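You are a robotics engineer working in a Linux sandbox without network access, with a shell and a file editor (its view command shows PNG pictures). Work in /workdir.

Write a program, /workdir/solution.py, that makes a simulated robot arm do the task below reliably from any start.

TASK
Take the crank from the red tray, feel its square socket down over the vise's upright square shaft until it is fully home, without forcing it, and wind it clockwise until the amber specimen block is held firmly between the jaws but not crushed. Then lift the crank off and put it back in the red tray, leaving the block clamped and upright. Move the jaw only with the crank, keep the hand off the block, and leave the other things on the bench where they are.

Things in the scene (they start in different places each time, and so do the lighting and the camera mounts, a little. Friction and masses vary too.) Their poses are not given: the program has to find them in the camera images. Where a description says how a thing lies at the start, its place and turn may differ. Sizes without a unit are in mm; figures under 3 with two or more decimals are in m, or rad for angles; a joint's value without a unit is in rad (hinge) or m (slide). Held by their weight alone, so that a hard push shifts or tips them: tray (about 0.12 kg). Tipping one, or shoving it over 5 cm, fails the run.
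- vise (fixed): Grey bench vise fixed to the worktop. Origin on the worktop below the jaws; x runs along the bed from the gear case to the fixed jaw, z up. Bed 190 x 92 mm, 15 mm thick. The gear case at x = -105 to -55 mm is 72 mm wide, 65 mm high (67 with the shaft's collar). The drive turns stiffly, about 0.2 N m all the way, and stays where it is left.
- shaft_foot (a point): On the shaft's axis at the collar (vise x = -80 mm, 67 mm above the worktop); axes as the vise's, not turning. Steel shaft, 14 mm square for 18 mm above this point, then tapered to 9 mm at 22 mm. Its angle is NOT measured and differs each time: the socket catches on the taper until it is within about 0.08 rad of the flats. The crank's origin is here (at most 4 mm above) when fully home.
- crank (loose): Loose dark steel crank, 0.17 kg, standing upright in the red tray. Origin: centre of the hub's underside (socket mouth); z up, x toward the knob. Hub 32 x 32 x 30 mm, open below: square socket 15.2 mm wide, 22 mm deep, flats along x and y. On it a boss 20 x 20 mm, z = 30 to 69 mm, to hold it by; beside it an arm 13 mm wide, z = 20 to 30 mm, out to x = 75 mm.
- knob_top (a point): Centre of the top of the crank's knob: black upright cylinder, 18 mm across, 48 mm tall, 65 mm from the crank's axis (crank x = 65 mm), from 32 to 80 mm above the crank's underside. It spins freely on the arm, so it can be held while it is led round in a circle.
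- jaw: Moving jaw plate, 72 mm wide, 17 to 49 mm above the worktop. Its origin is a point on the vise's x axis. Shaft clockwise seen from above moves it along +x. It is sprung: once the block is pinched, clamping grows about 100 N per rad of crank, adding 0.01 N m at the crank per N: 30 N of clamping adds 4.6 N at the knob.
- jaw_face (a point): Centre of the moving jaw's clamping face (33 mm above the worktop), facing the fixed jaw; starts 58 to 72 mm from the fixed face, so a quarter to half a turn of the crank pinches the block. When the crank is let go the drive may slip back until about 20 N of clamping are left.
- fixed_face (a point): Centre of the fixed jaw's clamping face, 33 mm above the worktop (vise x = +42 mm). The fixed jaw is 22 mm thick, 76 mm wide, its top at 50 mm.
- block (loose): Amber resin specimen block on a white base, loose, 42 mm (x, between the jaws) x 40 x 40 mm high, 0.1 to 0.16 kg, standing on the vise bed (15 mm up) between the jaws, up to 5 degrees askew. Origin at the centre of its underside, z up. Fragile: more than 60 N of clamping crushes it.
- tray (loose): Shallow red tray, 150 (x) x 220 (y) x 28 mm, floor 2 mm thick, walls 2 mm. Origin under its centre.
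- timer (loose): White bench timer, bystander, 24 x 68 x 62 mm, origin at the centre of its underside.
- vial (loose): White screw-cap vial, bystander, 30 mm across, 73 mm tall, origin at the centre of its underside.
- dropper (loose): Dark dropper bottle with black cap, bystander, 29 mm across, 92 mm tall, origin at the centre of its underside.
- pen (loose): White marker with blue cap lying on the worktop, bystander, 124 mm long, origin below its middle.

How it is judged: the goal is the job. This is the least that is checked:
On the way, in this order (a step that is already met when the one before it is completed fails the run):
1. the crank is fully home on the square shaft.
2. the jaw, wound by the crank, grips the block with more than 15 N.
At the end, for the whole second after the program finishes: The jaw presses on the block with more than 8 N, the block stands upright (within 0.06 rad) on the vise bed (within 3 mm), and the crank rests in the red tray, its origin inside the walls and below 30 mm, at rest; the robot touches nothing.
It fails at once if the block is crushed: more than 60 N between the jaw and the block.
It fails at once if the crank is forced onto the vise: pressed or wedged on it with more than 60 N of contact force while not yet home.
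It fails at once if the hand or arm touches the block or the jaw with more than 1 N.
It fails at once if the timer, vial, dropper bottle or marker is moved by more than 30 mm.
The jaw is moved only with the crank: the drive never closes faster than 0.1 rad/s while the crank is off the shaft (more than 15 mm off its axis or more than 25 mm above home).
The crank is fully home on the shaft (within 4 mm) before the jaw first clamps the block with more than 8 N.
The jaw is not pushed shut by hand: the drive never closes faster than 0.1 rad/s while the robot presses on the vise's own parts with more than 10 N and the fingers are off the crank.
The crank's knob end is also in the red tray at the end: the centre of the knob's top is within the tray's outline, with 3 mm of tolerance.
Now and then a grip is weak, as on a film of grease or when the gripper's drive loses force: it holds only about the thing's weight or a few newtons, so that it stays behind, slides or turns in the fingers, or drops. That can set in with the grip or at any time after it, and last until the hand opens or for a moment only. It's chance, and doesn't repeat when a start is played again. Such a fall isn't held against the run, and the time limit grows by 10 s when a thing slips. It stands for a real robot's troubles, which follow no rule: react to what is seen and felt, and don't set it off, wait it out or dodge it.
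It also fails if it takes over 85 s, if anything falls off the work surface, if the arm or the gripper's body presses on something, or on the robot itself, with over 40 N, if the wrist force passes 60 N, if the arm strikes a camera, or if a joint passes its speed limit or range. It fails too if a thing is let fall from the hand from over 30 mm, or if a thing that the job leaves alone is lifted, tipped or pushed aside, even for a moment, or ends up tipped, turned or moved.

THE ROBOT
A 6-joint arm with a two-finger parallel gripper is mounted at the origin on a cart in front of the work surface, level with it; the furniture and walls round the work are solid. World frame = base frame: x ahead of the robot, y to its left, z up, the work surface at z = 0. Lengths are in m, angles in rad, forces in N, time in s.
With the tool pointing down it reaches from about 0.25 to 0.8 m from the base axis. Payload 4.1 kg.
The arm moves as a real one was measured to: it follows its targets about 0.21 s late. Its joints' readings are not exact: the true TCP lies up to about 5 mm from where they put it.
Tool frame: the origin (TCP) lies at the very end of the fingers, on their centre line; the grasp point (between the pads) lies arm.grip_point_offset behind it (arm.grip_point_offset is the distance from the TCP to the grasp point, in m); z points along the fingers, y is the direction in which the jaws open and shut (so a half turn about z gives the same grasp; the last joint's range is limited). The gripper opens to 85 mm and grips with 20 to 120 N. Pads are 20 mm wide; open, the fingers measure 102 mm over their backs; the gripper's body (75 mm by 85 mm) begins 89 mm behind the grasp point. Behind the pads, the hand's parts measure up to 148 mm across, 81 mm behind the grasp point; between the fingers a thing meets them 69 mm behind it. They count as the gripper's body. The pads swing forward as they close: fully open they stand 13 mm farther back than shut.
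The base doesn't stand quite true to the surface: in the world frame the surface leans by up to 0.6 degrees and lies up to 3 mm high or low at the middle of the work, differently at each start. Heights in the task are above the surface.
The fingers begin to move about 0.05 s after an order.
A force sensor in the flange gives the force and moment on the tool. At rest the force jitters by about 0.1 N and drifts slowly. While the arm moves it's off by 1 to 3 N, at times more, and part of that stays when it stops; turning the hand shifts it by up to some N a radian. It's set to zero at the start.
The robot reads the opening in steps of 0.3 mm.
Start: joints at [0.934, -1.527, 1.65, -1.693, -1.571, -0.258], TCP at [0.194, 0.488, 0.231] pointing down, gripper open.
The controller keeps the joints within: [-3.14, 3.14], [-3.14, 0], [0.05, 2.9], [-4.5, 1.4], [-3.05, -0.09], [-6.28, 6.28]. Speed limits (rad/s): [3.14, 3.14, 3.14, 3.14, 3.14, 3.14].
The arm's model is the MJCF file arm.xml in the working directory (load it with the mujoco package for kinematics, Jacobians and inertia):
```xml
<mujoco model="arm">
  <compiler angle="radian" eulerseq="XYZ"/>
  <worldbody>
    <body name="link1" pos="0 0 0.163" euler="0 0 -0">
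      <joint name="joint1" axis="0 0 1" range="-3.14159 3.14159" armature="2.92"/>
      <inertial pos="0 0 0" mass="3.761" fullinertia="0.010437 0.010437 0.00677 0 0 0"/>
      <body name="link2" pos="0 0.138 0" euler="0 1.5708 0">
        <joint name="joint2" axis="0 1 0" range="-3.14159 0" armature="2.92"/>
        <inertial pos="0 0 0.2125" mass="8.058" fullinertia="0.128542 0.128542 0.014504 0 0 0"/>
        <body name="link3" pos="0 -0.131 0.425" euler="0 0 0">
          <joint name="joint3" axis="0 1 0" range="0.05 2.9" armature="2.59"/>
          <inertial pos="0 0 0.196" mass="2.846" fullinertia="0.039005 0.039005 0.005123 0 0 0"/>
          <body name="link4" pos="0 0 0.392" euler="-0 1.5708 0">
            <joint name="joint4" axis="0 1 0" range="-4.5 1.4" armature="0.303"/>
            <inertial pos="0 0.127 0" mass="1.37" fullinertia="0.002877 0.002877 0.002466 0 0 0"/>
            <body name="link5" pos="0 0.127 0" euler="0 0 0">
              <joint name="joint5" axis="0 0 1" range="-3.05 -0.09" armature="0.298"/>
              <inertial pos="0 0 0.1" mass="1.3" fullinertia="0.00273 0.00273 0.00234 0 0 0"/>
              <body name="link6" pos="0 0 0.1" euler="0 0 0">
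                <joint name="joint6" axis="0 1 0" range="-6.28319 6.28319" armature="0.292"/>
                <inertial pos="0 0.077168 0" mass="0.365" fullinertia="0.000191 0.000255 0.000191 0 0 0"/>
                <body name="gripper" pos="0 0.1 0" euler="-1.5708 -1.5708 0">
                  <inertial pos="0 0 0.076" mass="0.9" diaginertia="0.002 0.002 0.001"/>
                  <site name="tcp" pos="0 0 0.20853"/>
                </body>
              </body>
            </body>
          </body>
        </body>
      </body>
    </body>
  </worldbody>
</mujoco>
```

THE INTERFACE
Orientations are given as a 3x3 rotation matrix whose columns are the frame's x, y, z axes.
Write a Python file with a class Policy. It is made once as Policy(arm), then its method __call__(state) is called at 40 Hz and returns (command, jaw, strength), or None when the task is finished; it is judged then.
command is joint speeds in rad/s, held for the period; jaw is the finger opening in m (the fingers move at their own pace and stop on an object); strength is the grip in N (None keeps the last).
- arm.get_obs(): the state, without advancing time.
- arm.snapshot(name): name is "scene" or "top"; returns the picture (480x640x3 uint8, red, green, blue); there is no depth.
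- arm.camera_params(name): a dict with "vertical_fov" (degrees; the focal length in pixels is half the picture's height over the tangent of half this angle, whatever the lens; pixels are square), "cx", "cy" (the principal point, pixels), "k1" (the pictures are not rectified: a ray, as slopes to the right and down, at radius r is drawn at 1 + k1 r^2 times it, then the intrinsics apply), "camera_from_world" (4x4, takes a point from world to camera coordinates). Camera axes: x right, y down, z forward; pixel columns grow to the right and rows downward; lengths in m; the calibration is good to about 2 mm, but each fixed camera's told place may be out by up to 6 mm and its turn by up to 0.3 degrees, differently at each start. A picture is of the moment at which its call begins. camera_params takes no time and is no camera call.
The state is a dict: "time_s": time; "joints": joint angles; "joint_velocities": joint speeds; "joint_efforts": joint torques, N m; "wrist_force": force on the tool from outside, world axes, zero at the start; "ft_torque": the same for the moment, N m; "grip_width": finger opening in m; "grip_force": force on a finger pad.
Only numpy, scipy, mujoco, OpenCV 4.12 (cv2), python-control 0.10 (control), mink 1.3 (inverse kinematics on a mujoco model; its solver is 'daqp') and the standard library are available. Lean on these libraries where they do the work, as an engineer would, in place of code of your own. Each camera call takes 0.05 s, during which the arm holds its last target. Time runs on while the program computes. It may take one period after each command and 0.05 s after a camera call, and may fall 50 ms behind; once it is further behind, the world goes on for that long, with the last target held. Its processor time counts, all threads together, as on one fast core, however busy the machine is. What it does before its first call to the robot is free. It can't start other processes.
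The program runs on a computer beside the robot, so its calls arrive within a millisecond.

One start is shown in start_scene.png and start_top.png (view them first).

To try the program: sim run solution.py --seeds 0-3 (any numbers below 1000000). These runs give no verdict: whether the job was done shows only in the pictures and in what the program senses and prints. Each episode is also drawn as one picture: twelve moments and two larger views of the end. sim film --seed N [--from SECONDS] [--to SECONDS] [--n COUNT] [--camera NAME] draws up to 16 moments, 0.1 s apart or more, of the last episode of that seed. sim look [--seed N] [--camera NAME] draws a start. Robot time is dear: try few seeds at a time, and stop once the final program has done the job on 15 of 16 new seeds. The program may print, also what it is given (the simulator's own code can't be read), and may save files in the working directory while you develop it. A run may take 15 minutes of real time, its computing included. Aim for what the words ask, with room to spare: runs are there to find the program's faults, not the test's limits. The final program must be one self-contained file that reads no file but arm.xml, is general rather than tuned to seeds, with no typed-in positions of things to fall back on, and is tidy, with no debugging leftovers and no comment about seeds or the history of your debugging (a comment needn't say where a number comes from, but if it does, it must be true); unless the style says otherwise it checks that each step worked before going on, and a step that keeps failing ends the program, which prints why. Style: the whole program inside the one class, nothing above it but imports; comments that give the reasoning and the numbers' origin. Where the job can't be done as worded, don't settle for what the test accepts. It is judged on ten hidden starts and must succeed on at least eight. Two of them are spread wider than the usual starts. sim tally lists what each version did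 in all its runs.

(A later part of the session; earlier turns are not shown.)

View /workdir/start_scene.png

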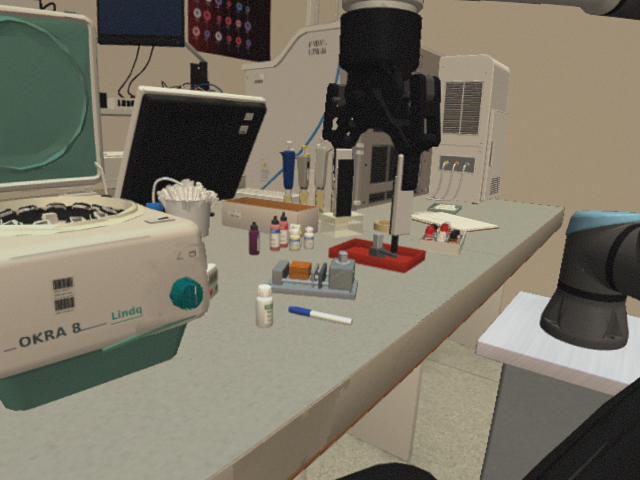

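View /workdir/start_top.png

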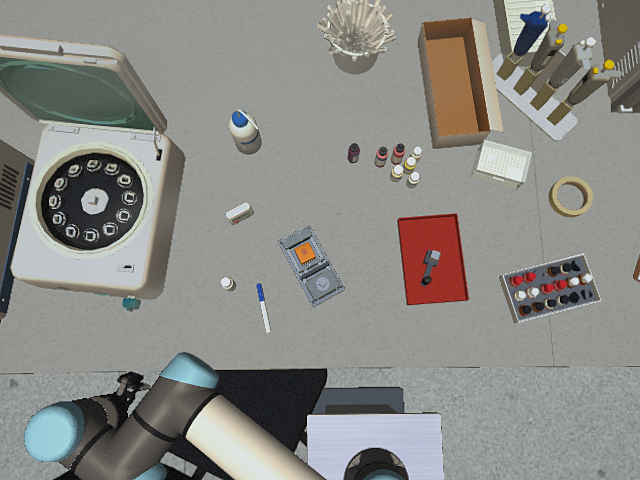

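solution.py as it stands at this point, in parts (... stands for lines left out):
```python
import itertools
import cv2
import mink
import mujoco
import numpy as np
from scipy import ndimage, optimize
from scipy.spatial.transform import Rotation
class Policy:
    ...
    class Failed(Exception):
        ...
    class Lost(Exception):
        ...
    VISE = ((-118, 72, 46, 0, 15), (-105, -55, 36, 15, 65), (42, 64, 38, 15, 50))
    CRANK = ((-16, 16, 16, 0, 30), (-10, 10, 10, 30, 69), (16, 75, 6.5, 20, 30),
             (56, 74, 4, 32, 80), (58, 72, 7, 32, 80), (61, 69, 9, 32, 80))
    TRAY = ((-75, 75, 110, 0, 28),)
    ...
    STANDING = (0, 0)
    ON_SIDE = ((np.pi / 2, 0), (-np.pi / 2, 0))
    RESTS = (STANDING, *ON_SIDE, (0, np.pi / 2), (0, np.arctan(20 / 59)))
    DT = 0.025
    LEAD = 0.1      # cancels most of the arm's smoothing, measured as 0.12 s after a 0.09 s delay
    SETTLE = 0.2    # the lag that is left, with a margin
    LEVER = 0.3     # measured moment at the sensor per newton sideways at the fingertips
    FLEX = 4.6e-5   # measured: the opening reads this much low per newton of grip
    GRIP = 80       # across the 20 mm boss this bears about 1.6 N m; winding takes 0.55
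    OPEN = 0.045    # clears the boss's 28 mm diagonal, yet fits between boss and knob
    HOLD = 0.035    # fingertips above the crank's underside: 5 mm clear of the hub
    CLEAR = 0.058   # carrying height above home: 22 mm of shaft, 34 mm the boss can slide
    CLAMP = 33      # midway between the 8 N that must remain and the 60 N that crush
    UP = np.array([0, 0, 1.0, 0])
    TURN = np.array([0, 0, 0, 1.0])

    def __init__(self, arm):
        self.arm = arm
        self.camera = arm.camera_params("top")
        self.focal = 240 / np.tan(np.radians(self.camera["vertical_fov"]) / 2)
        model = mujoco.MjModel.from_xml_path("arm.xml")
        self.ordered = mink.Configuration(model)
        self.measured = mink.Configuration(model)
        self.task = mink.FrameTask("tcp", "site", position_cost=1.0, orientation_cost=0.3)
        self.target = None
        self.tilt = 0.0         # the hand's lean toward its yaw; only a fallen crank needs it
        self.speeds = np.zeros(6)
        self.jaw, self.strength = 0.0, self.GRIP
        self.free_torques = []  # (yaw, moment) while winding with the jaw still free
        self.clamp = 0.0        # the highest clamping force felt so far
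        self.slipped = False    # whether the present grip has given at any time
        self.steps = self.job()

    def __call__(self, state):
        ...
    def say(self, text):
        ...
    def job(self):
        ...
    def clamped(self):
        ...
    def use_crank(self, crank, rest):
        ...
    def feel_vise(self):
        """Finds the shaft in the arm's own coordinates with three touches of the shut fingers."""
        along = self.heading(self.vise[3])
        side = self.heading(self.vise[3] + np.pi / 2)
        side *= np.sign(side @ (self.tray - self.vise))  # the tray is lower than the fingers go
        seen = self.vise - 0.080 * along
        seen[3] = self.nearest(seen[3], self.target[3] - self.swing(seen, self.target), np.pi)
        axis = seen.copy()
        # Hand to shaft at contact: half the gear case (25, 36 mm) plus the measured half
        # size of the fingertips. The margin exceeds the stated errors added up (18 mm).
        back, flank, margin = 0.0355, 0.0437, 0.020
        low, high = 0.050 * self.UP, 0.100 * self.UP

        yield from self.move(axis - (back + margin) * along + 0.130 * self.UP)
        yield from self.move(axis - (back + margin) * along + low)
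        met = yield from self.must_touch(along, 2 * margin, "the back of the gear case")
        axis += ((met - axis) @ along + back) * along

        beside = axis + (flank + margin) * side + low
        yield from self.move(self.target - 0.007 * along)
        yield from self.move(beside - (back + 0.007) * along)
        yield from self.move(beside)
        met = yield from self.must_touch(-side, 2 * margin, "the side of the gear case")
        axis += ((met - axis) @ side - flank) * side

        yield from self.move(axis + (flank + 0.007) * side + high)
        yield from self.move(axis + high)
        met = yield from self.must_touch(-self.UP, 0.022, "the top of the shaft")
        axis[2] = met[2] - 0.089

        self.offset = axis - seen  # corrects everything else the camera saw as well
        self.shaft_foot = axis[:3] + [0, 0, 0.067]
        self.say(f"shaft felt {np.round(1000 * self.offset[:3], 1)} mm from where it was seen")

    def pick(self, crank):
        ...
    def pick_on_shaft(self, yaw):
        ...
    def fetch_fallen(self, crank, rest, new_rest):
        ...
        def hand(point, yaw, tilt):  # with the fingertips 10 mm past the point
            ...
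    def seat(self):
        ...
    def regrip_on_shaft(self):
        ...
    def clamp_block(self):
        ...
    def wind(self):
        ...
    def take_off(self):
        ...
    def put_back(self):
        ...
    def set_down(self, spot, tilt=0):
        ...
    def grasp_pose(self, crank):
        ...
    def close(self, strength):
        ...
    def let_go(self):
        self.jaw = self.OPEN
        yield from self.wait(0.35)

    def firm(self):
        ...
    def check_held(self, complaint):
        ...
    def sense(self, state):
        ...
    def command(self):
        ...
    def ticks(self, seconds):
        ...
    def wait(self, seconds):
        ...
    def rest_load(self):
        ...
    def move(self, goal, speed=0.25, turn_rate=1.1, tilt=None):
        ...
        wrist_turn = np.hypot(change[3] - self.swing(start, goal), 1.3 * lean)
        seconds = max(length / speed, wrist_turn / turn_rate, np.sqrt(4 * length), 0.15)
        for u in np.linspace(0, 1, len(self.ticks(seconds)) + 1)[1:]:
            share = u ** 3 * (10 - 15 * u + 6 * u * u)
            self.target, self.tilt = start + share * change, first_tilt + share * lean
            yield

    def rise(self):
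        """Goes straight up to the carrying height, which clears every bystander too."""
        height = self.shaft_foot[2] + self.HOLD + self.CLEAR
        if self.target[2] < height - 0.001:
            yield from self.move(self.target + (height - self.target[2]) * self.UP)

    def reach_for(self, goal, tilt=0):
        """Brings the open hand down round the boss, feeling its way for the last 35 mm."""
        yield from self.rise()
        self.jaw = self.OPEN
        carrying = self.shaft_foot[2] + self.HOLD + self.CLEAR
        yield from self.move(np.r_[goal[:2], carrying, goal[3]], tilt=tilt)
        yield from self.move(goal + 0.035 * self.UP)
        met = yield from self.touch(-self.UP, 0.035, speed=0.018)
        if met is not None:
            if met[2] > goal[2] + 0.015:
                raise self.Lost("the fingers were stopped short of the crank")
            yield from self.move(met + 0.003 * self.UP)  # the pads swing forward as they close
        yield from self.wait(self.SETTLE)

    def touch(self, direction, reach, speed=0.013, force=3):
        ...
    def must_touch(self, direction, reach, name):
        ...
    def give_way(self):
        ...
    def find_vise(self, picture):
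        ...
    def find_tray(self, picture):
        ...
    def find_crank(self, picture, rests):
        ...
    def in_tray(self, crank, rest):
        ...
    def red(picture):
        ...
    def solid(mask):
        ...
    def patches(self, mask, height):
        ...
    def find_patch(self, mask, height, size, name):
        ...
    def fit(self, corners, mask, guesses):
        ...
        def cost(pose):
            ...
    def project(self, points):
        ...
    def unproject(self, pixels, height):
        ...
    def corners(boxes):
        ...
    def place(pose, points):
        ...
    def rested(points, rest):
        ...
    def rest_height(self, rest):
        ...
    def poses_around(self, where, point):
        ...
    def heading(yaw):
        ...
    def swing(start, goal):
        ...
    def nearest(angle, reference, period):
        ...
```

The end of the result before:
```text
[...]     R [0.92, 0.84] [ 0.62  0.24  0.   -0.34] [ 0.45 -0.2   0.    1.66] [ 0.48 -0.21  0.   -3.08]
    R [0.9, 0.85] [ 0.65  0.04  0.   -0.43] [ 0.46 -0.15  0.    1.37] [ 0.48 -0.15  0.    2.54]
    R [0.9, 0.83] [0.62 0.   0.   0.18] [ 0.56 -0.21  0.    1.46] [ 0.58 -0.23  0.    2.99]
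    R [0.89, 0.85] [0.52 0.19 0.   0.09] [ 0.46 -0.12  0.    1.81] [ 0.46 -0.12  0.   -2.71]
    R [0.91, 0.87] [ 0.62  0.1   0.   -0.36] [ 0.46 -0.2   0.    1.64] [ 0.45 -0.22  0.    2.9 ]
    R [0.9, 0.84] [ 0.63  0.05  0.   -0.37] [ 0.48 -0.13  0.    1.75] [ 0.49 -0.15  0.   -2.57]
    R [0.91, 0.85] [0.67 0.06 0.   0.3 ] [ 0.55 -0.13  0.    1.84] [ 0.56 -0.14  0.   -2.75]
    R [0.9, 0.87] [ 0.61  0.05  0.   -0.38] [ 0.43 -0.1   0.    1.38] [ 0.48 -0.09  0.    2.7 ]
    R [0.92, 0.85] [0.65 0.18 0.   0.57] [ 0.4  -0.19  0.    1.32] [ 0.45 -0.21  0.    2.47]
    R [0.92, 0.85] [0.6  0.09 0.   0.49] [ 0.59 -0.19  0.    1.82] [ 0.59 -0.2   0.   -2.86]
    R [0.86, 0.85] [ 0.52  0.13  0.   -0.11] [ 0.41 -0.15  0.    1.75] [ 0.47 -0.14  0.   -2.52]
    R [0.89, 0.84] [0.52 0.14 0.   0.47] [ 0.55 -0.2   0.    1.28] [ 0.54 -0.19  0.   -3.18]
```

```bash
cd /workdir; python - <<'E'
s=open('solution.py').read()
s=s.replace("# midway between","# about midway between")
s=s.replace("The margin exceeds the stated errors added up (18 mm).","The margin is the camera's and arm's stated errors added up.")
s=s.replace('''        self.steps = self.job()''','''        self.drag = None        # the moment read while winding, before the jaw meets the block
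        self.zero = None        # the load read over the shaft, touching nothing
        self.offset = None      # from where the camera sees a thing to where the arm finds it
        self.shaft_foot = None
        self.knob_turn = None   # the crank's yaw less the hand's
        self.steps = self.job()''')
s=s.replace('''        self.jaw = self.OPEN
        carrying = self.shaft_foot[2] + self.HOLD + self.CLEAR
        yield from self.move(np.r_[goal[:2], carrying, goal[3]], tilt=tilt)''','''        self.jaw = self.OPEN
        yield from self.move(np.r_[goal[:2], self.carrying_height(), goal[3]], tilt=tilt)''')
s=s.replace('''    def rise(self):
        """Goes straight up to the carrying height, which clears every bystander too."""
        height = self.shaft_foot[2] + self.HOLD + self.CLEAR
        if self.target[2] < height - 0.001:
            yield from self.move(self.target + (height - self.target[2]) * self.UP)''','''    def carrying_height(self):
        """Puts the crank's underside 125 mm up, which also clears the 92 mm dropper."""
        return self.shaft_foot[2] + self.HOLD + self.CLEAR

    def rise(self):
        climb = self.carrying_height() - self.target[2]
        if climb > 0.001:
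            yield from self.move(self.target + climb * self.UP)''')
open('solution.py','w').write(s)
E
sed -n 25,345p solution.py; awk 'length>105' solution.py
```

```bash
cd /workdir; sim run solution.py --seeds 500-507
```

```text
    class Failed(Exception):
        """The job cannot go on."""

    class Lost(Exception):
        """The crank is not in the hand and has to be looked for."""

    # Outlines as boxes (x from, x to, half width, z from, z to) in mm, from the task's
    # sizes; where the bed lies along x was read off pictures. Three boxes make the knob.
    VISE = ((-118, 72, 46, 0, 15), (-105, -55, 36, 15, 65), (42, 64, 38, 15, 50))
    CRANK = ((-16, 16, 16, 0, 30), (-10, 10, 10, 30, 69), (16, 75, 6.5, 20, 30),
             (56, 74, 4, 32, 80), (58, 72, 7, 32, 80), (61, 69, 9, 32, 80))
    TRAY = ((-75, 75, 110, 0, 28),)
    # The ways the crank comes to rest, as (roll, pitch). After a fall it is on either side,
    # on its knob, or tipped on the end of its arm (20 mm up, 59 mm from the hub's edge).
    STANDING = (0, 0)
    ON_SIDE = ((np.pi / 2, 0), (-np.pi / 2, 0))
    RESTS = (STANDING, *ON_SIDE, (0, np.pi / 2), (0, np.arctan(20 / 59)))

    DT = 0.025
    LEAD = 0.1      # cancels most of the arm's smoothing, measured as 0.12 s after a 0.09 s delay
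    SETTLE = 0.2    # the lag that is left, with a margin
    LEVER = 0.3     # measured moment at the sensor per newton sideways at the fingertips
    FLEX = 4.6e-5   # measured: the opening reads this much low per newton of grip
    GRIP = 80       # across the 20 mm boss this bears about 1.6 N m; winding takes 0.55
    OPEN = 0.045    # clears the boss's 28 mm diagonal, yet fits between boss and knob
    HOLD = 0.035    # fingertips above the crank's underside: 5 mm clear of the hub
    CLEAR = 0.058   # carrying height above home: 22 mm of shaft, 34 mm the boss can slide
    CLAMP = 33      # about midway between the 8 N that must remain and the 60 N that crush
    UP = np.array([0, 0, 1.0, 0])
    TURN = np.array([0, 0, 0, 1.0])

    def __init__(self, arm):
        self.arm = arm
        self.camera = arm.camera_params("top")
        self.focal = 240 / np.tan(np.radians(self.camera["vertical_fov"]) / 2)
        model = mujoco.MjModel.from_xml_path("arm.xml")
        self.ordered = mink.Configuration(model)
        self.measured = mink.Configuration(model)
        self.task = mink.FrameTask("tcp", "site", position_cost=1.0, orientation_cost=0.3)
        self.target = None
        self.tilt = 0.0         # the hand's lean toward its yaw; only a fallen crank needs it
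        self.speeds = np.zeros(6)
        self.jaw, self.strength = 0.0, self.GRIP
        self.free_torques = []  # (yaw, moment) while winding with the jaw still free
        self.clamp = 0.0        # the highest clamping force felt so far
        self.slipped = False    # whether the present grip has given at any time
        self.drag = None        # the moment read while winding, before the jaw meets the block
        self.zero = None        # the load read over the shaft, touching nothing
        self.offset = None      # from where the camera sees a thing to where the arm finds it
        self.shaft_foot = None
        self.knob_turn = None   # the crank's yaw less the hand's
        self.steps = self.job()

    def __call__(self, state):
        self.sense(state)
        try:
            next(self.steps)
        except StopIteration:
            return None
        except self.Failed as reason:
            self.say(f"giving up: {reason}")
            return None
        return self.command(), self.jaw, self.strength

    def say(self, text):
        print(f"{self.time:5.1f} s  {text}")

    # ---------------------------------------------------------------- the job

    def job(self):
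        parked = self.target.copy()
        self.first_picture = self.arm.snapshot("top")
        self.vise = self.find_vise(self.first_picture)
        self.tray = self.find_tray(self.first_picture)
        crank, rest = self.find_crank(self.first_picture, [self.STANDING])
        yield from self.feel_vise()
        for _ in range(4):
            try:
                yield from self.use_crank(crank, rest)
                if self.time > 79:  # a last look would take 4 s more, and the limit is 85 s
                    self.say("done: the block is clamped and the crank was set down in the tray")
                    return
            except self.Lost as reason:
                self.say(f"{reason}; looking for it")
                yield from self.let_go()
                yield from self.rise()
            # Back as it started, the arm hides none of the work and adds nothing to the picture.
            self.jaw = 0.085
            yield from self.move(parked, speed=0.3, tilt=0)
            yield from self.wait(self.SETTLE)
            picture = self.arm.snapshot("top")
            self.tray = self.find_tray(picture)
            crank, rest = self.find_crank(picture, self.RESTS)
            if self.clamped() and self.in_tray(crank, rest):
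                self.say("done: the block is clamped and the crank is seen in the tray")
                return
        raise self.Failed("the crank keeps getting away")

    def clamped(self):
        return self.clamp >= self.CLAMP

    def use_crank(self, crank, rest):
        """Does what is left of the job, starting from where and how the crank was seen."""
        crank = crank + self.offset
        if rest == self.STANDING and crank[2] > 0.05:
            yield from self.pick_on_shaft(crank[3])
        else:
            if rest in self.ON_SIDE:
                # Only in the tray is there sure to be room for the hand to lean so low.
                crank = yield from self.fetch_fallen(crank, rest, rest)
                if self.clamped():
                    return
            if rest != self.STANDING:
                crank = yield from self.fetch_fallen(crank, rest, self.STANDING)
                if self.clamped():
                    return
            yield from self.pick(crank)
            if self.clamped():
                yield from self.put_back()
                return
            if not (yield from self.seat()):
                # Most likely it has shifted in the fingers; a new pick centres it.
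                yield from self.put_back()
                raise self.Lost("the crank would not go on and was set down")
        yield from self.clamp_block()
        yield from self.take_off()
        yield from self.put_back()

    def feel_vise(self):
        """Finds the shaft in the arm's own coordinates with three touches of the shut fingers."""
        along = self.heading(self.vise[3])
        side = self.heading(self.vise[3] + np.pi / 2)
        side *= np.sign(side @ (self.tray - self.vise))  # the tray is lower than the fingers go
        seen = self.vise - 0.080 * along
        seen[3] = self.nearest(seen[3], self.target[3] - self.swing(seen, self.target), np.pi)
        axis = seen.copy()
        # Hand to shaft at contact: half the gear case (25, 36 mm) plus the measured half
        # size of the fingertips. The margin is the camera's and arm's stated errors added up.
        back, flank, margin = 0.0355, 0.0437, 0.020
        low, high = 0.050 * self.UP, 0.100 * self.UP

        yield from self.move(axis - (back + margin) * along + 0.130 * self.UP)
        yield from self.move(axis - (back + margin) * along + low)
        met = yield from self.must_touch(along, 2 * margin, "the back of the gear case")
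        axis += ((met - axis) @ along + back) * along

        beside = axis + (flank + margin) * side + low
        yield from self.move(self.target - 0.007 * along)
        yield from self.move(beside - (back + 0.007) * along)
        yield from self.move(beside)
        met = yield from self.must_touch(-side, 2 * margin, "the side of the gear case")
        axis += ((met - axis) @ side - flank) * side

        yield from self.move(axis + (flank + 0.007) * side + high)
        yield from self.move(axis + high)
        met = yield from self.must_touch(-self.UP, 0.022, "the top of the shaft")
        axis[2] = met[2] - 0.089

        self.offset = axis - seen  # corrects everything else the camera saw as well
        self.shaft_foot = axis[:3] + [0, 0, 0.067]
        self.say(f"shaft felt {np.round(1000 * self.offset[:3], 1)} mm from where it was seen")

    def pick(self, crank):
        """Takes the standing crank with its socket on the hand's axis.

        A light pinch across the arm centres the boss one way and the grip along the arm
        the other. Held so, the pads bear the knob's overhang without relying on friction.
        """
        grasp = self.grasp_pose(crank)
        across = grasp + np.copysign(np.pi / 2, self.target[3] - grasp[3]) * self.TURN
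        yield from self.reach_for(across)
        grasp[2] = self.target[2]
        yield from self.close(20)
        yield from self.let_go()
        yield from self.move(grasp)
        for _ in range(3):
            empty = yield from self.rest_load()
            yield from self.close(self.GRIP)
            self.check_held("the fingers missed the crank")
            yield from self.move(grasp + 0.008 * self.UP, speed=0.025)
            weight = empty[2] - (yield from self.rest_load())[2]
            if self.firm() and weight > 0.8:  # half of the crank's 1.7 N
                yield from self.rise()
                return
            self.say("weak grip on lifting; gripping again")
            yield from self.touch(-self.UP, 0.008)
            yield from self.let_go()
            yield from self.move(grasp)
        raise self.Lost("the crank stays behind")

    def pick_on_shaft(self, yaw):
        grasp = self.grasp_pose(np.r_[self.shaft_foot, yaw])
        if self.free_torques:  # resume at the wrist angle that the drag was measured at
            grasp[3] = self.nearest(grasp[3], self.free_torques[-1][0], np.pi)
            self.knob_turn = yaw - grasp[3]
        yield from self.reach_for(grasp + 0.015 * self.UP)  # it may have stuck part of the way up
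        self.zero = yield from self.rest_load()
        yield from self.regrip_on_shaft()

    def fetch_fallen(self, crank, rest, new_rest):
        """Brings a fallen crank to the middle of the tray, as it lies or stood up.

        The jaws close along the line it fell about, so leaning the hand rights it. Of a
        quarter turn, 0.6 rad is leant beforehand, toward the vise, and the rest after, away
        from it; that keeps the gripper's body above the vise. Returns the crank's new pose.
        """
        boss = self.place(crank, self.rested([0, 0, 0.050], rest))
        x, y, z = boss - crank[:3]
        toward = np.arctan2(y, x)
        righting = np.arctan2(np.hypot(x, y), z) if new_rest == self.STANDING else 0.0
        yaw = self.nearest(toward, np.clip(self.target[3], -1, 1), np.pi)
        sign = np.cos(yaw - toward)

        def hand(point, yaw, tilt):  # with the fingertips 10 mm past the point
            return np.r_[point, yaw] - 0.010 * (np.sin(tilt) * self.heading(yaw) + np.cos(tilt) * self.UP)

        tilt = sign * min(righting, 0.6)
        yield from self.reach_for(hand(boss, yaw, tilt), tilt)
        yield from self.close(self.GRIP / 2)
        yield from self.rise()
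        self.check_held("the fingers missed the fallen crank")

        to_vise = self.vise - self.tray
        facing = self.nearest(self.tray[3], np.arctan2(to_vise[1], to_vise[0]), np.pi)
        turn = self.nearest(facing - toward, 0, 2 * np.pi)
        crank = np.r_[self.tray[:2], self.rest_height(new_rest), crank[3] + turn] + self.offset
        crank -= 0.030 * self.heading(crank[3])
        if new_rest != self.STANDING:
            crank -= 0.050 * self.heading(facing)
        boss = self.place(crank, self.rested([0, 0, 0.050], new_rest))
        tilt -= sign * righting
        yield from self.set_down(hand(boss, yaw + turn, tilt), tilt)
        return crank

    def seat(self):
        """Feels the socket down the shaft and says whether it got home.

        The hand sinks until it presses with 10 N, turns only while the taper holds it up,
        and yields sideways. It turns back when it meets 0.1 N m, half of what moves the drive.
        """
        self.check_held("the crank slid out on the way up")
        home = np.r_[self.shaft_foot, self.target[3]] + self.HOLD * self.UP
        yield from self.move(home + self.CLEAR * self.UP)
        self.check_held("the crank fell on the way to the vise")
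        self.zero = yield from self.rest_load()
        way, reversed_at, reversals, lowest, drift = 1, self.time, 0, np.inf, 0.0
        for _ in self.ticks(20):
            self.check_held("the crank fell before it was on the shaft")
            load = self.load - self.zero - drift * self.TURN
            height = self.pose[2] - home[2]
            if height < lowest - 0.0007:
                lowest, reversals = height, 0
            # A crank that has slid in the fingers bottoms with the hand too high. It shows
            # by being stopped both ways, whereas on the taper one way leads down.
            if load[2] > 8 and (height < 0.003 or reversals >= 2):
                if height > 0.012 and not self.slipped:  # cocked on the tip: unsafe to let go
                    return False
                break
            if abs(self.target[3] - home[3]) > 1.9:  # the flats come round every 1.57 rad
                return False
            if -way * load[3] > 0.1 and self.time - reversed_at > 0.4:
                way, reversed_at, reversals = -way, self.time, reversals + 1
            turn = np.clip(0.06 * (load[2] - 2), 0, 0.4) * self.DT
            drift += load[3] * turn  # the sensor's zero wanders as the hand turns
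            if load[2] > 2:  # settles in 0.25 s against the measured 10 N/mm
                sink = 0.0004 * (10 - load[2])
            else:  # slower once the shaft's tip, at 22 mm, is near or has been felt
                sink = 0.007 if height < 0.026 or self.target[3] != home[3] else 0.013
            self.target += way * turn * self.TURN - sink * self.DT * self.UP
            self.give_way()
            yield
        else:
            return False
        self.target[2] = self.pose[2] + 0.001  # takes the pressure off the collar
        yield from self.wait(0.3)
        if abs(height) > 0.003 or self.slipped:
            self.say("the crank may have slid in the fingers; checking its height")
            yield from self.regrip_on_shaft()
        self.say("the crank is home")
        return True

    def regrip_on_shaft(self):
        """Lets go, presses on the hub to make sure that it is home, and grips afresh."""
        yield from self.let_go()
        self.jaw = 0.027  # wider than the boss, narrower than the hub
        hub_top = self.shaft_foot[2] + 0.030
        met = yield from self.touch(-self.UP, self.target[2] - hub_top + 0.004, force=6)
        if met is None or met[2] > hub_top + 0.003:
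            raise self.Lost("the crank is not home on the shaft")
        yield from self.move(met + (self.HOLD - 0.030) * self.UP)
        yield from self.wait(self.SETTLE)
        yield from self.close(self.GRIP)
        self.check_held("the fingers missed the crank on the shaft")
        yield from self.move(self.target + 0.0007 * self.UP)  # closing pressed it on the collar

    def clamp_block(self):
        for attempt in itertools.count():
            if self.clamped():
                return
            if attempt == 4:
                raise self.Failed("the crank keeps slipping while it is wound")
            if attempt > 0:
                self.say("weak grip while winding; gripping again")
                yield from self.regrip_on_shaft()
            yield from self.wind()
            # Ease the drive back to the 20 N it holds by itself rather than let it spring
            # back. That takes about 0.22 rad, and the socket's play absorbs the rest. After
            # a slip it also undoes the hand's lead, which a new grip would force on the drive.
            yield from self.move(self.target + 0.25 * self.TURN, turn_rate=0.25)

    def wind(self):
        """Winds clockwise until the block is clamped or the grip gives.

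        Clamping is the moment's rise over the drive's drag, at 0.01 N m per N. The sensor's
        zero was seen to wander by 0.17 N m in half a turn, so the drag is taken from shortly
        before the rise.
        """
        start, torques = self.pose[3], []
        while self.firm() and not self.clamped():
            yaw = self.pose[3]
            torques.append(self.load[3])
            return np.r_[point, yaw] - 0.010 * (np.sin(tilt) * self.heading(yaw) + np.cos(tilt) * self.UP)
```

```text
seed 500: ran (47.75 s, 0.3 s of it while the program computed)
  peaks (forces smoothed over 0.04 s; joint_speed as a share of its limit): {'wrist_N': 20.21, 'joint_speed': 0.63}
  printed:
      9.4 s  shaft felt [-10.9  -0.1  -2.2] mm from where it was seen
     30.5 s  the crank is home
     35.1 s  wound 2.68 rad, clamping about 34 N
     46.2 s  done: the block is clamped and the crank is seen in the tray
seed 501: ran (47.48 s, 0.28 s of it while the program computed)
  peaks (forces smoothed over 0.04 s; joint_speed as a share of its limit): {'wrist_N': 16.07, 'joint_speed': 0.64}
  printed:
     10.1 s  shaft felt [ 2.9 -5.4 -3.9] mm from where it was seen
     30.1 s  the crank is home
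     33.7 s  wound 2.15 rad, clamping about 33 N
     46.0 s  done: the block is clamped and the crank is seen in the tray
seed 502: ran (46.68 s, 0.28 s of it while the program computed)
  peaks (forces smoothed over 0.04 s; joint_speed as a share of its limit): {'wrist_N': 19.14, 'joint_speed': 0.63}
  printed:
      9.2 s  shaft felt [-7.5 -4.2 -1.6] mm from where it was seen
     29.4 s  the crank is home
     33.9 s  wound 2.68 rad, clamping about 33 N
     45.2 s  done: the block is clamped and the crank is seen in the tray
seed 503: ran (46.79 s, 0.29 s of it while the program computed)
  peaks (forces smoothed over 0.04 s; joint_speed as a share of its limit): {'wrist_N': 15.33, 'joint_speed': 0.63}
  printed:
     10.6 s  shaft felt [ 2.3 -3.5 -2.2] mm from where it was seen
     28.2 s  the crank may have slid in the fingers; checking its height
     30.6 s  the crank is home
     34.4 s  wound 2.16 rad, clamping about 33 N
     45.3 s  done: the block is clamped and the crank is seen in the tray
seed 504: ran (46.36 s, 0.23 s of it while the program computed)
  peaks (forces smoothed over 0.04 s; joint_speed as a share of its limit): {'wrist_N': 15.33, 'joint_speed': 0.64}
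  printed:
      9.7 s  shaft felt [-6.6 -5.2  0.2] mm from where it was seen
     29.1 s  the crank is home
     32.8 s  wound 2.13 rad, clamping about 33 N
     44.8 s  done: the block is clamped and the crank is seen in the tray
seed 505: ran (47.53 s, 0.23 s of it while the program computed)
  peaks (forces smoothed over 0.04 s; joint_speed as a share of its limit): {'wrist_N': 17.07, 'joint_speed': 0.66}
  printed:
      8.9 s  shaft felt [ -4.  -11.7  -1. ] mm from where it was seen
     30.4 s  the crank is home
     34.4 s  wound 2.31 rad, clamping about 33 N
     46.0 s  done: the block is clamped and the crank is seen in the tray
seed 506: ran (49.09 s, 0.27 s of it while the program computed)
  peaks (forces smoothed over 0.04 s; joint_speed as a share of its limit): {'wrist_N': 12.64, 'joint_speed': 0.63}
  printed:
      9.9 s  shaft felt [-0.  -3.9 -1. ] mm from where it was seen
     29.9 s  the crank may have slid in the fingers; checking its height
     31.8 s  the crank is home
     36.6 s  wound 2.69 rad, clamping about 34 N
     47.6 s  done: the block is clamped and the crank is seen in the tray
seed 507: ran (48.2 s, 0.25 s of it while the program computed)
  peaks (forces smoothed over 0.04 s; joint_speed as a share of its limit): {'wrist_N': 14.08, 'joint_speed': 0.63}
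  printed:
      9.9 s  shaft felt [-3.2 -9.6 -3.2] mm from where it was seen
     30.1 s  the crank is home
     35.5 s  wound 3.37 rad, clamping about 34 N
     46.7 s  done: the block is clamped and the crank is seen in the tray
seed 500 drawn, picture: /workdir/pics/film_93_500.png
seed 501 drawn, picture: /workdir/pics/film_93_501.png
seed 502 drawn, picture: /workdir/pics/film_93_502.png
seed 503 drawn, picture: /workdir/pics/film_93_503.png
seed 504 drawn, picture: /workdir/pics/film_93_504.png
seed 505 drawn, picture: /workdir/pics/film_93_505.png
seed 506 drawn, picture: /workdir/pics/film_93_506.png
seed 507 drawn, picture: /workdir/pics/film_93_507.png
8 run
```

```bash
cd /workdir; sim run solution.py --seeds 508-515 | grep -v drawn; python - <<'E'
import cv2,glob,numpy as np
T=[]
for s in range(500,516):
    im=cv2.imread(glob.glob(f'pics/film_*_{s}.png')[0]);a=cv2.resize(im[815:1025,185:485],None,fx=1.6,fy=1.6,interpolation=cv2.INTER_CUBIC);cv2.putText(a,str(s),(5,20),0,.6,(0,255,255),2);T.append(a)
cv2.imwrite('t.png',np.vstack([np.hstack(T[i:i+4]) for i in range(0,16,4)]))
E
sim tally | tail -30
```

View /workdir/t.png

```text
seed 508: ran (50.13 s, 0.3 s of it while the program computed)
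  peaks (forces smoothed over 0.04 s; joint_speed as a share of its limit): {'wrist_N': 17.98, 'joint_speed': 0.63}
  printed:
     10.9 s  shaft felt [ 5.3 -6.1 -4.4] mm from where it was seen
     32.2 s  the crank is home
     37.1 s  wound 2.94 rad, clamping about 34 N
     48.6 s  done: the block is clamped and the crank is seen in the tray
seed 509: ran (45.69 s, 0.27 s of it while the program computed)
  peaks (forces smoothed over 0.04 s; joint_speed as a share of its limit): {'wrist_N': 15.44, 'joint_speed': 0.63}
  printed:
     10.1 s  shaft felt [ 3.2 -6.6 -0.5] mm from where it was seen
     29.1 s  the crank is home
     33.0 s  wound 2.12 rad, clamping about 33 N
     44.2 s  done: the block is clamped and the crank is seen in the tray
seed 510: ran (46.37 s, 0.29 s of it while the program computed)
  peaks (forces smoothed over 0.04 s; joint_speed as a share of its limit): {'wrist_N': 13.88, 'joint_speed': 0.63}
  printed:
     10.6 s  shaft felt [  6.2 -10.4  -5.2] mm from where it was seen
     27.5 s  the crank is home
     33.5 s  wound 3.46 rad, clamping about 33 N
     44.8 s  done: the block is clamped and the crank is seen in the tray
seed 511: ran (46.74 s, 0.27 s of it while the program computed)
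  peaks (forces smoothed over 0.04 s; joint_speed as a share of its limit): {'wrist_N': 16.17, 'joint_speed': 0.64}
  printed:
     10.1 s  shaft felt [-5.5 -0.6 -1.2] mm from where it was seen
     29.2 s  the crank is home
     33.5 s  wound 2.57 rad, clamping about 33 N
     45.2 s  done: the block is clamped and the crank is seen in the tray
seed 512: ran (48.51 s, 0.26 s of it while the program computed)
  peaks (forces smoothed over 0.04 s; joint_speed as a share of its limit): {'wrist_N': 11.63, 'joint_speed': 0.63}
  printed:
     10.2 s  shaft felt [-2.2  5.  -1.4] mm from where it was seen
     30.7 s  the crank is home
     35.8 s  wound 3.12 rad, clamping about 34 N
     47.0 s  done: the block is clamped and the crank is seen in the tray
seed 513: ran (44.61 s, 0.28 s of it while the program computed)
  peaks (forces smoothed over 0.04 s; joint_speed as a share of its limit): {'wrist_N': 14.4, 'joint_speed': 0.63}
  printed:
      9.4 s  shaft felt [-8.1 -5.3 -2.5] mm from where it was seen
     26.3 s  the crank is home
     32.0 s  wound 3.39 rad, clamping about 33 N
     43.1 s  done: the block is clamped and the crank is seen in the tray
seed 514: ran (46.93 s, 0.28 s of it while the program computed)
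  peaks (forces smoothed over 0.04 s; joint_speed as a share of its limit): {'wrist_N': 15.99, 'joint_speed': 0.65}
  printed:
      9.8 s  shaft felt [-6.1  1.  -2.5] mm from where it was seen
     29.6 s  the crank is home
     33.5 s  wound 2.27 rad, clamping about 33 N
     45.4 s  done: the block is clamped and the crank is seen in the tray
seed 515: ran (46.49 s, 0.27 s of it while the program computed)
  peaks (forces smoothed over 0.04 s; joint_speed as a share of its limit): {'wrist_N': 20.62, 'joint_speed': 0.63}
  printed:
     10.4 s  shaft felt [-14.1   1.1  -2.4] mm from where it was seen
     29.5 s  the crank is home
     33.6 s  wound 2.39 rad, clamping about 33 N
     45.0 s  done: the block is clamped and the crank is seen in the tray
8 run
versions 1-6: 35 runs
version 7, run.py: 3 runs, on seeds 17-19; peak wrist force 20 N, highest fall 0 mm, largest shift of a thing to be left alone 0 mm
version 8, run.py: 1 runs, on seeds 19; peak wrist force 18 N, highest fall 0 mm, largest shift of a thing to be left alone 0 mm
version 9, run.py: 1 runs, on seeds 19; peak wrist force 18 N, highest fall 92 mm, largest shift of a thing to be left alone 0 mm
version 10, run.py: 7 runs, on seeds 14-18,20-21; peak wrist force 20 N, highest fall 105 mm, largest shift of a thing to be left alone 0 mm
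version 11, run.py: 1 runs, on seeds 22; peak wrist force 16 N, highest fall 0 mm, largest shift of a thing to be left alone 0 mm
version 12, run.py: 1 runs, on seeds 23; peak wrist force 18 N, highest fall 0 mm, largest shift of a thing to be left alone 0 mm
version 13, run.py: 1 runs, on seeds 24; peak wrist force 16 N, highest fall 2 mm, largest shift of a thing to be left alone 0 mm
version 14, run.py: 1 runs, on seeds 25; peak wrist force 16 N, highest fall 8 mm, largest shift of a thing to be left alone 0 mm
version 15, run.py: 1 runs, on seeds 26; peak wrist force 15 N, highest fall 85 mm, largest shift of a thing to be left alone 0 mm
version 16, run.py: 3 runs, on seeds 25-27; peak wrist force 17 N, highest fall 3 mm, largest shift of a thing to be left alone 0 mm
version 17, run.py: 30 runs, on seeds 100-129; peak wrist force 0 N, highest fall 0 mm, largest shift of a thing to be left alone 0 mm
version 18, solution.py as it stands: 16 runs, on seeds 500-515; peak wrist force 21 N, highest fall 0 mm, largest shift of a thing to be left alone 0 mm
```

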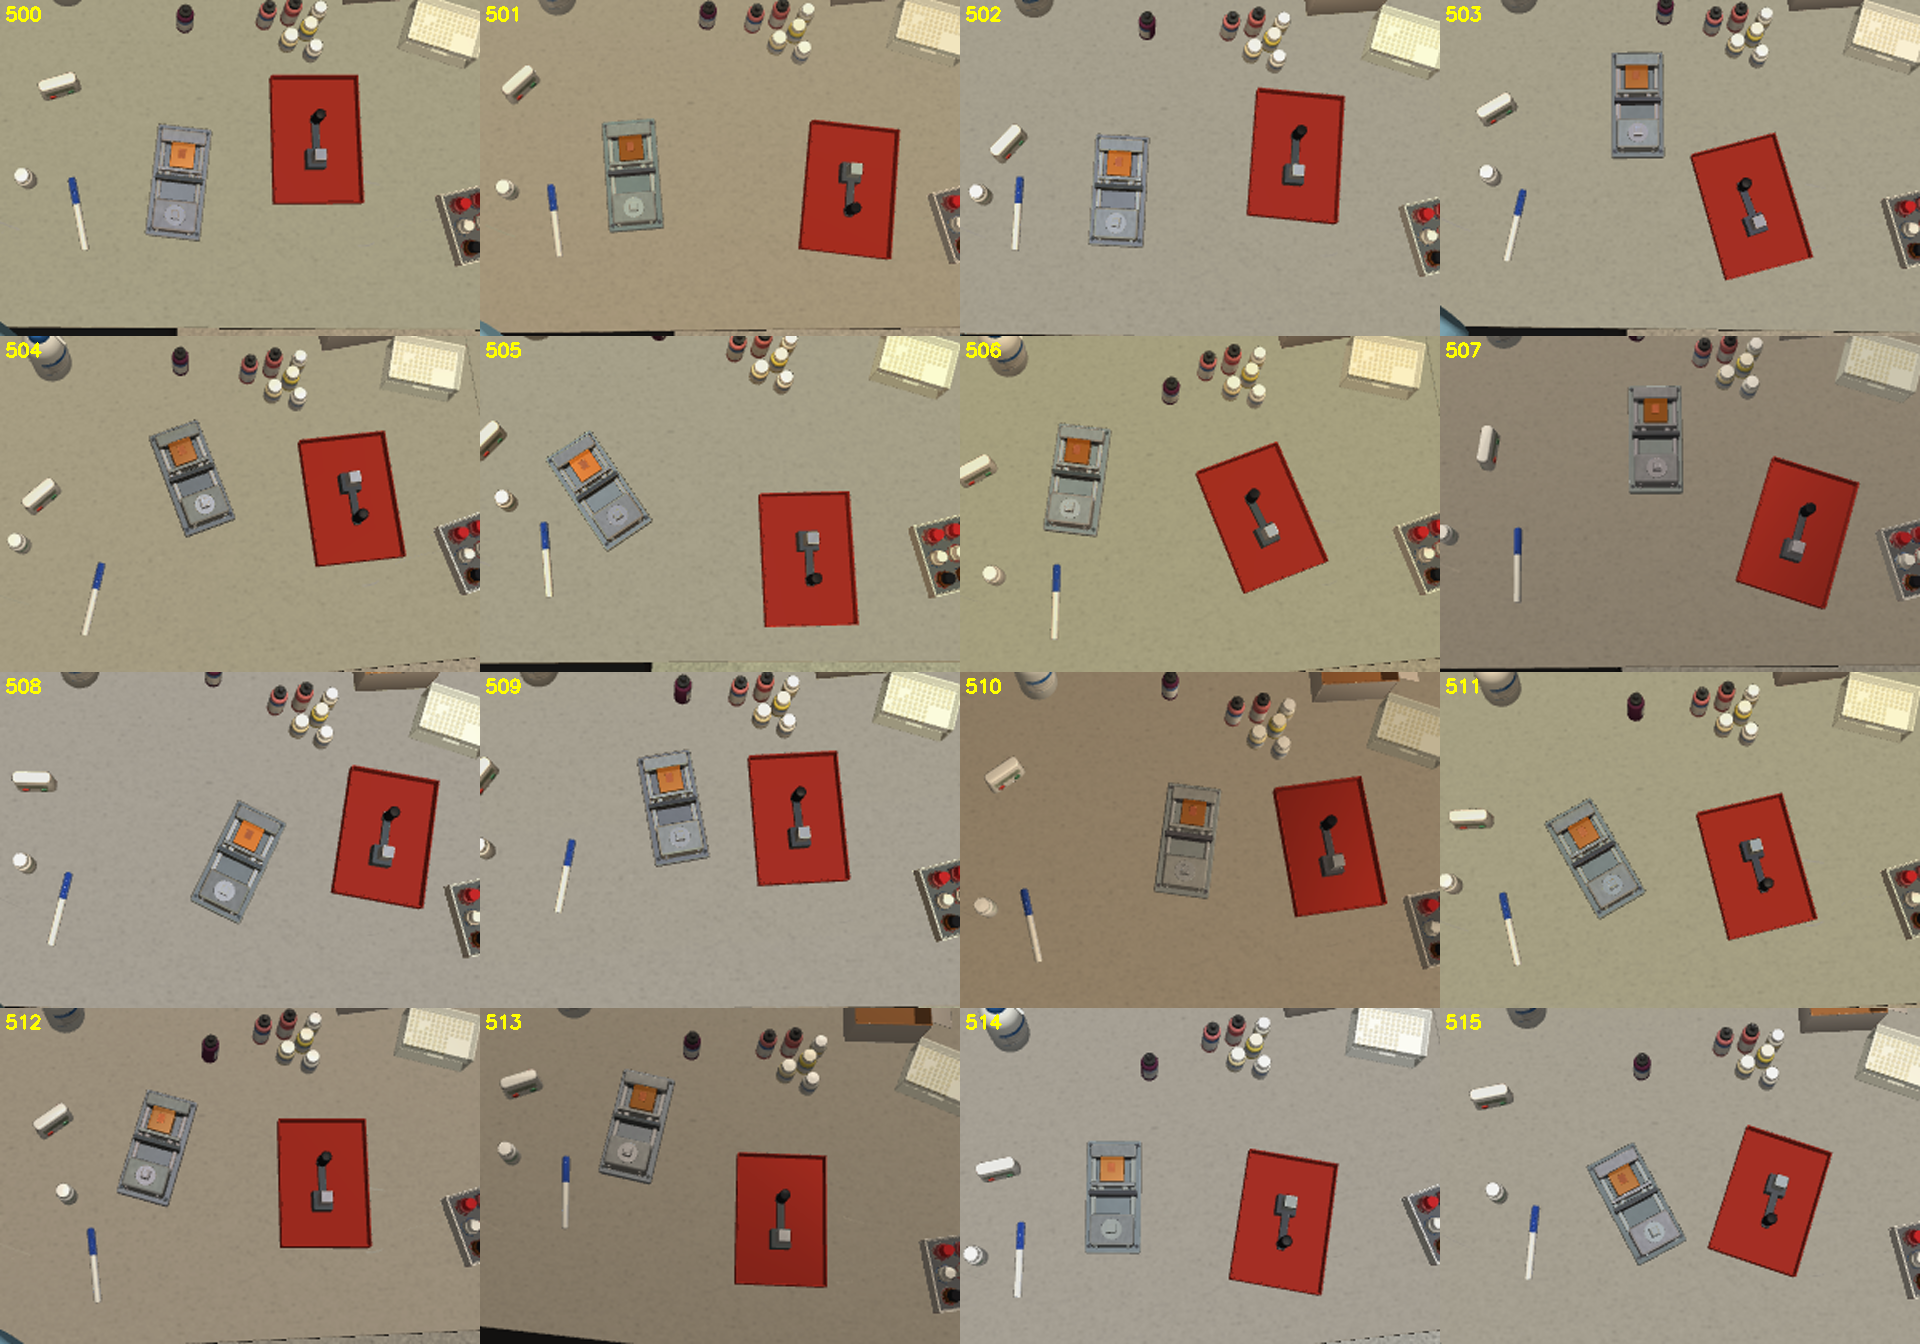

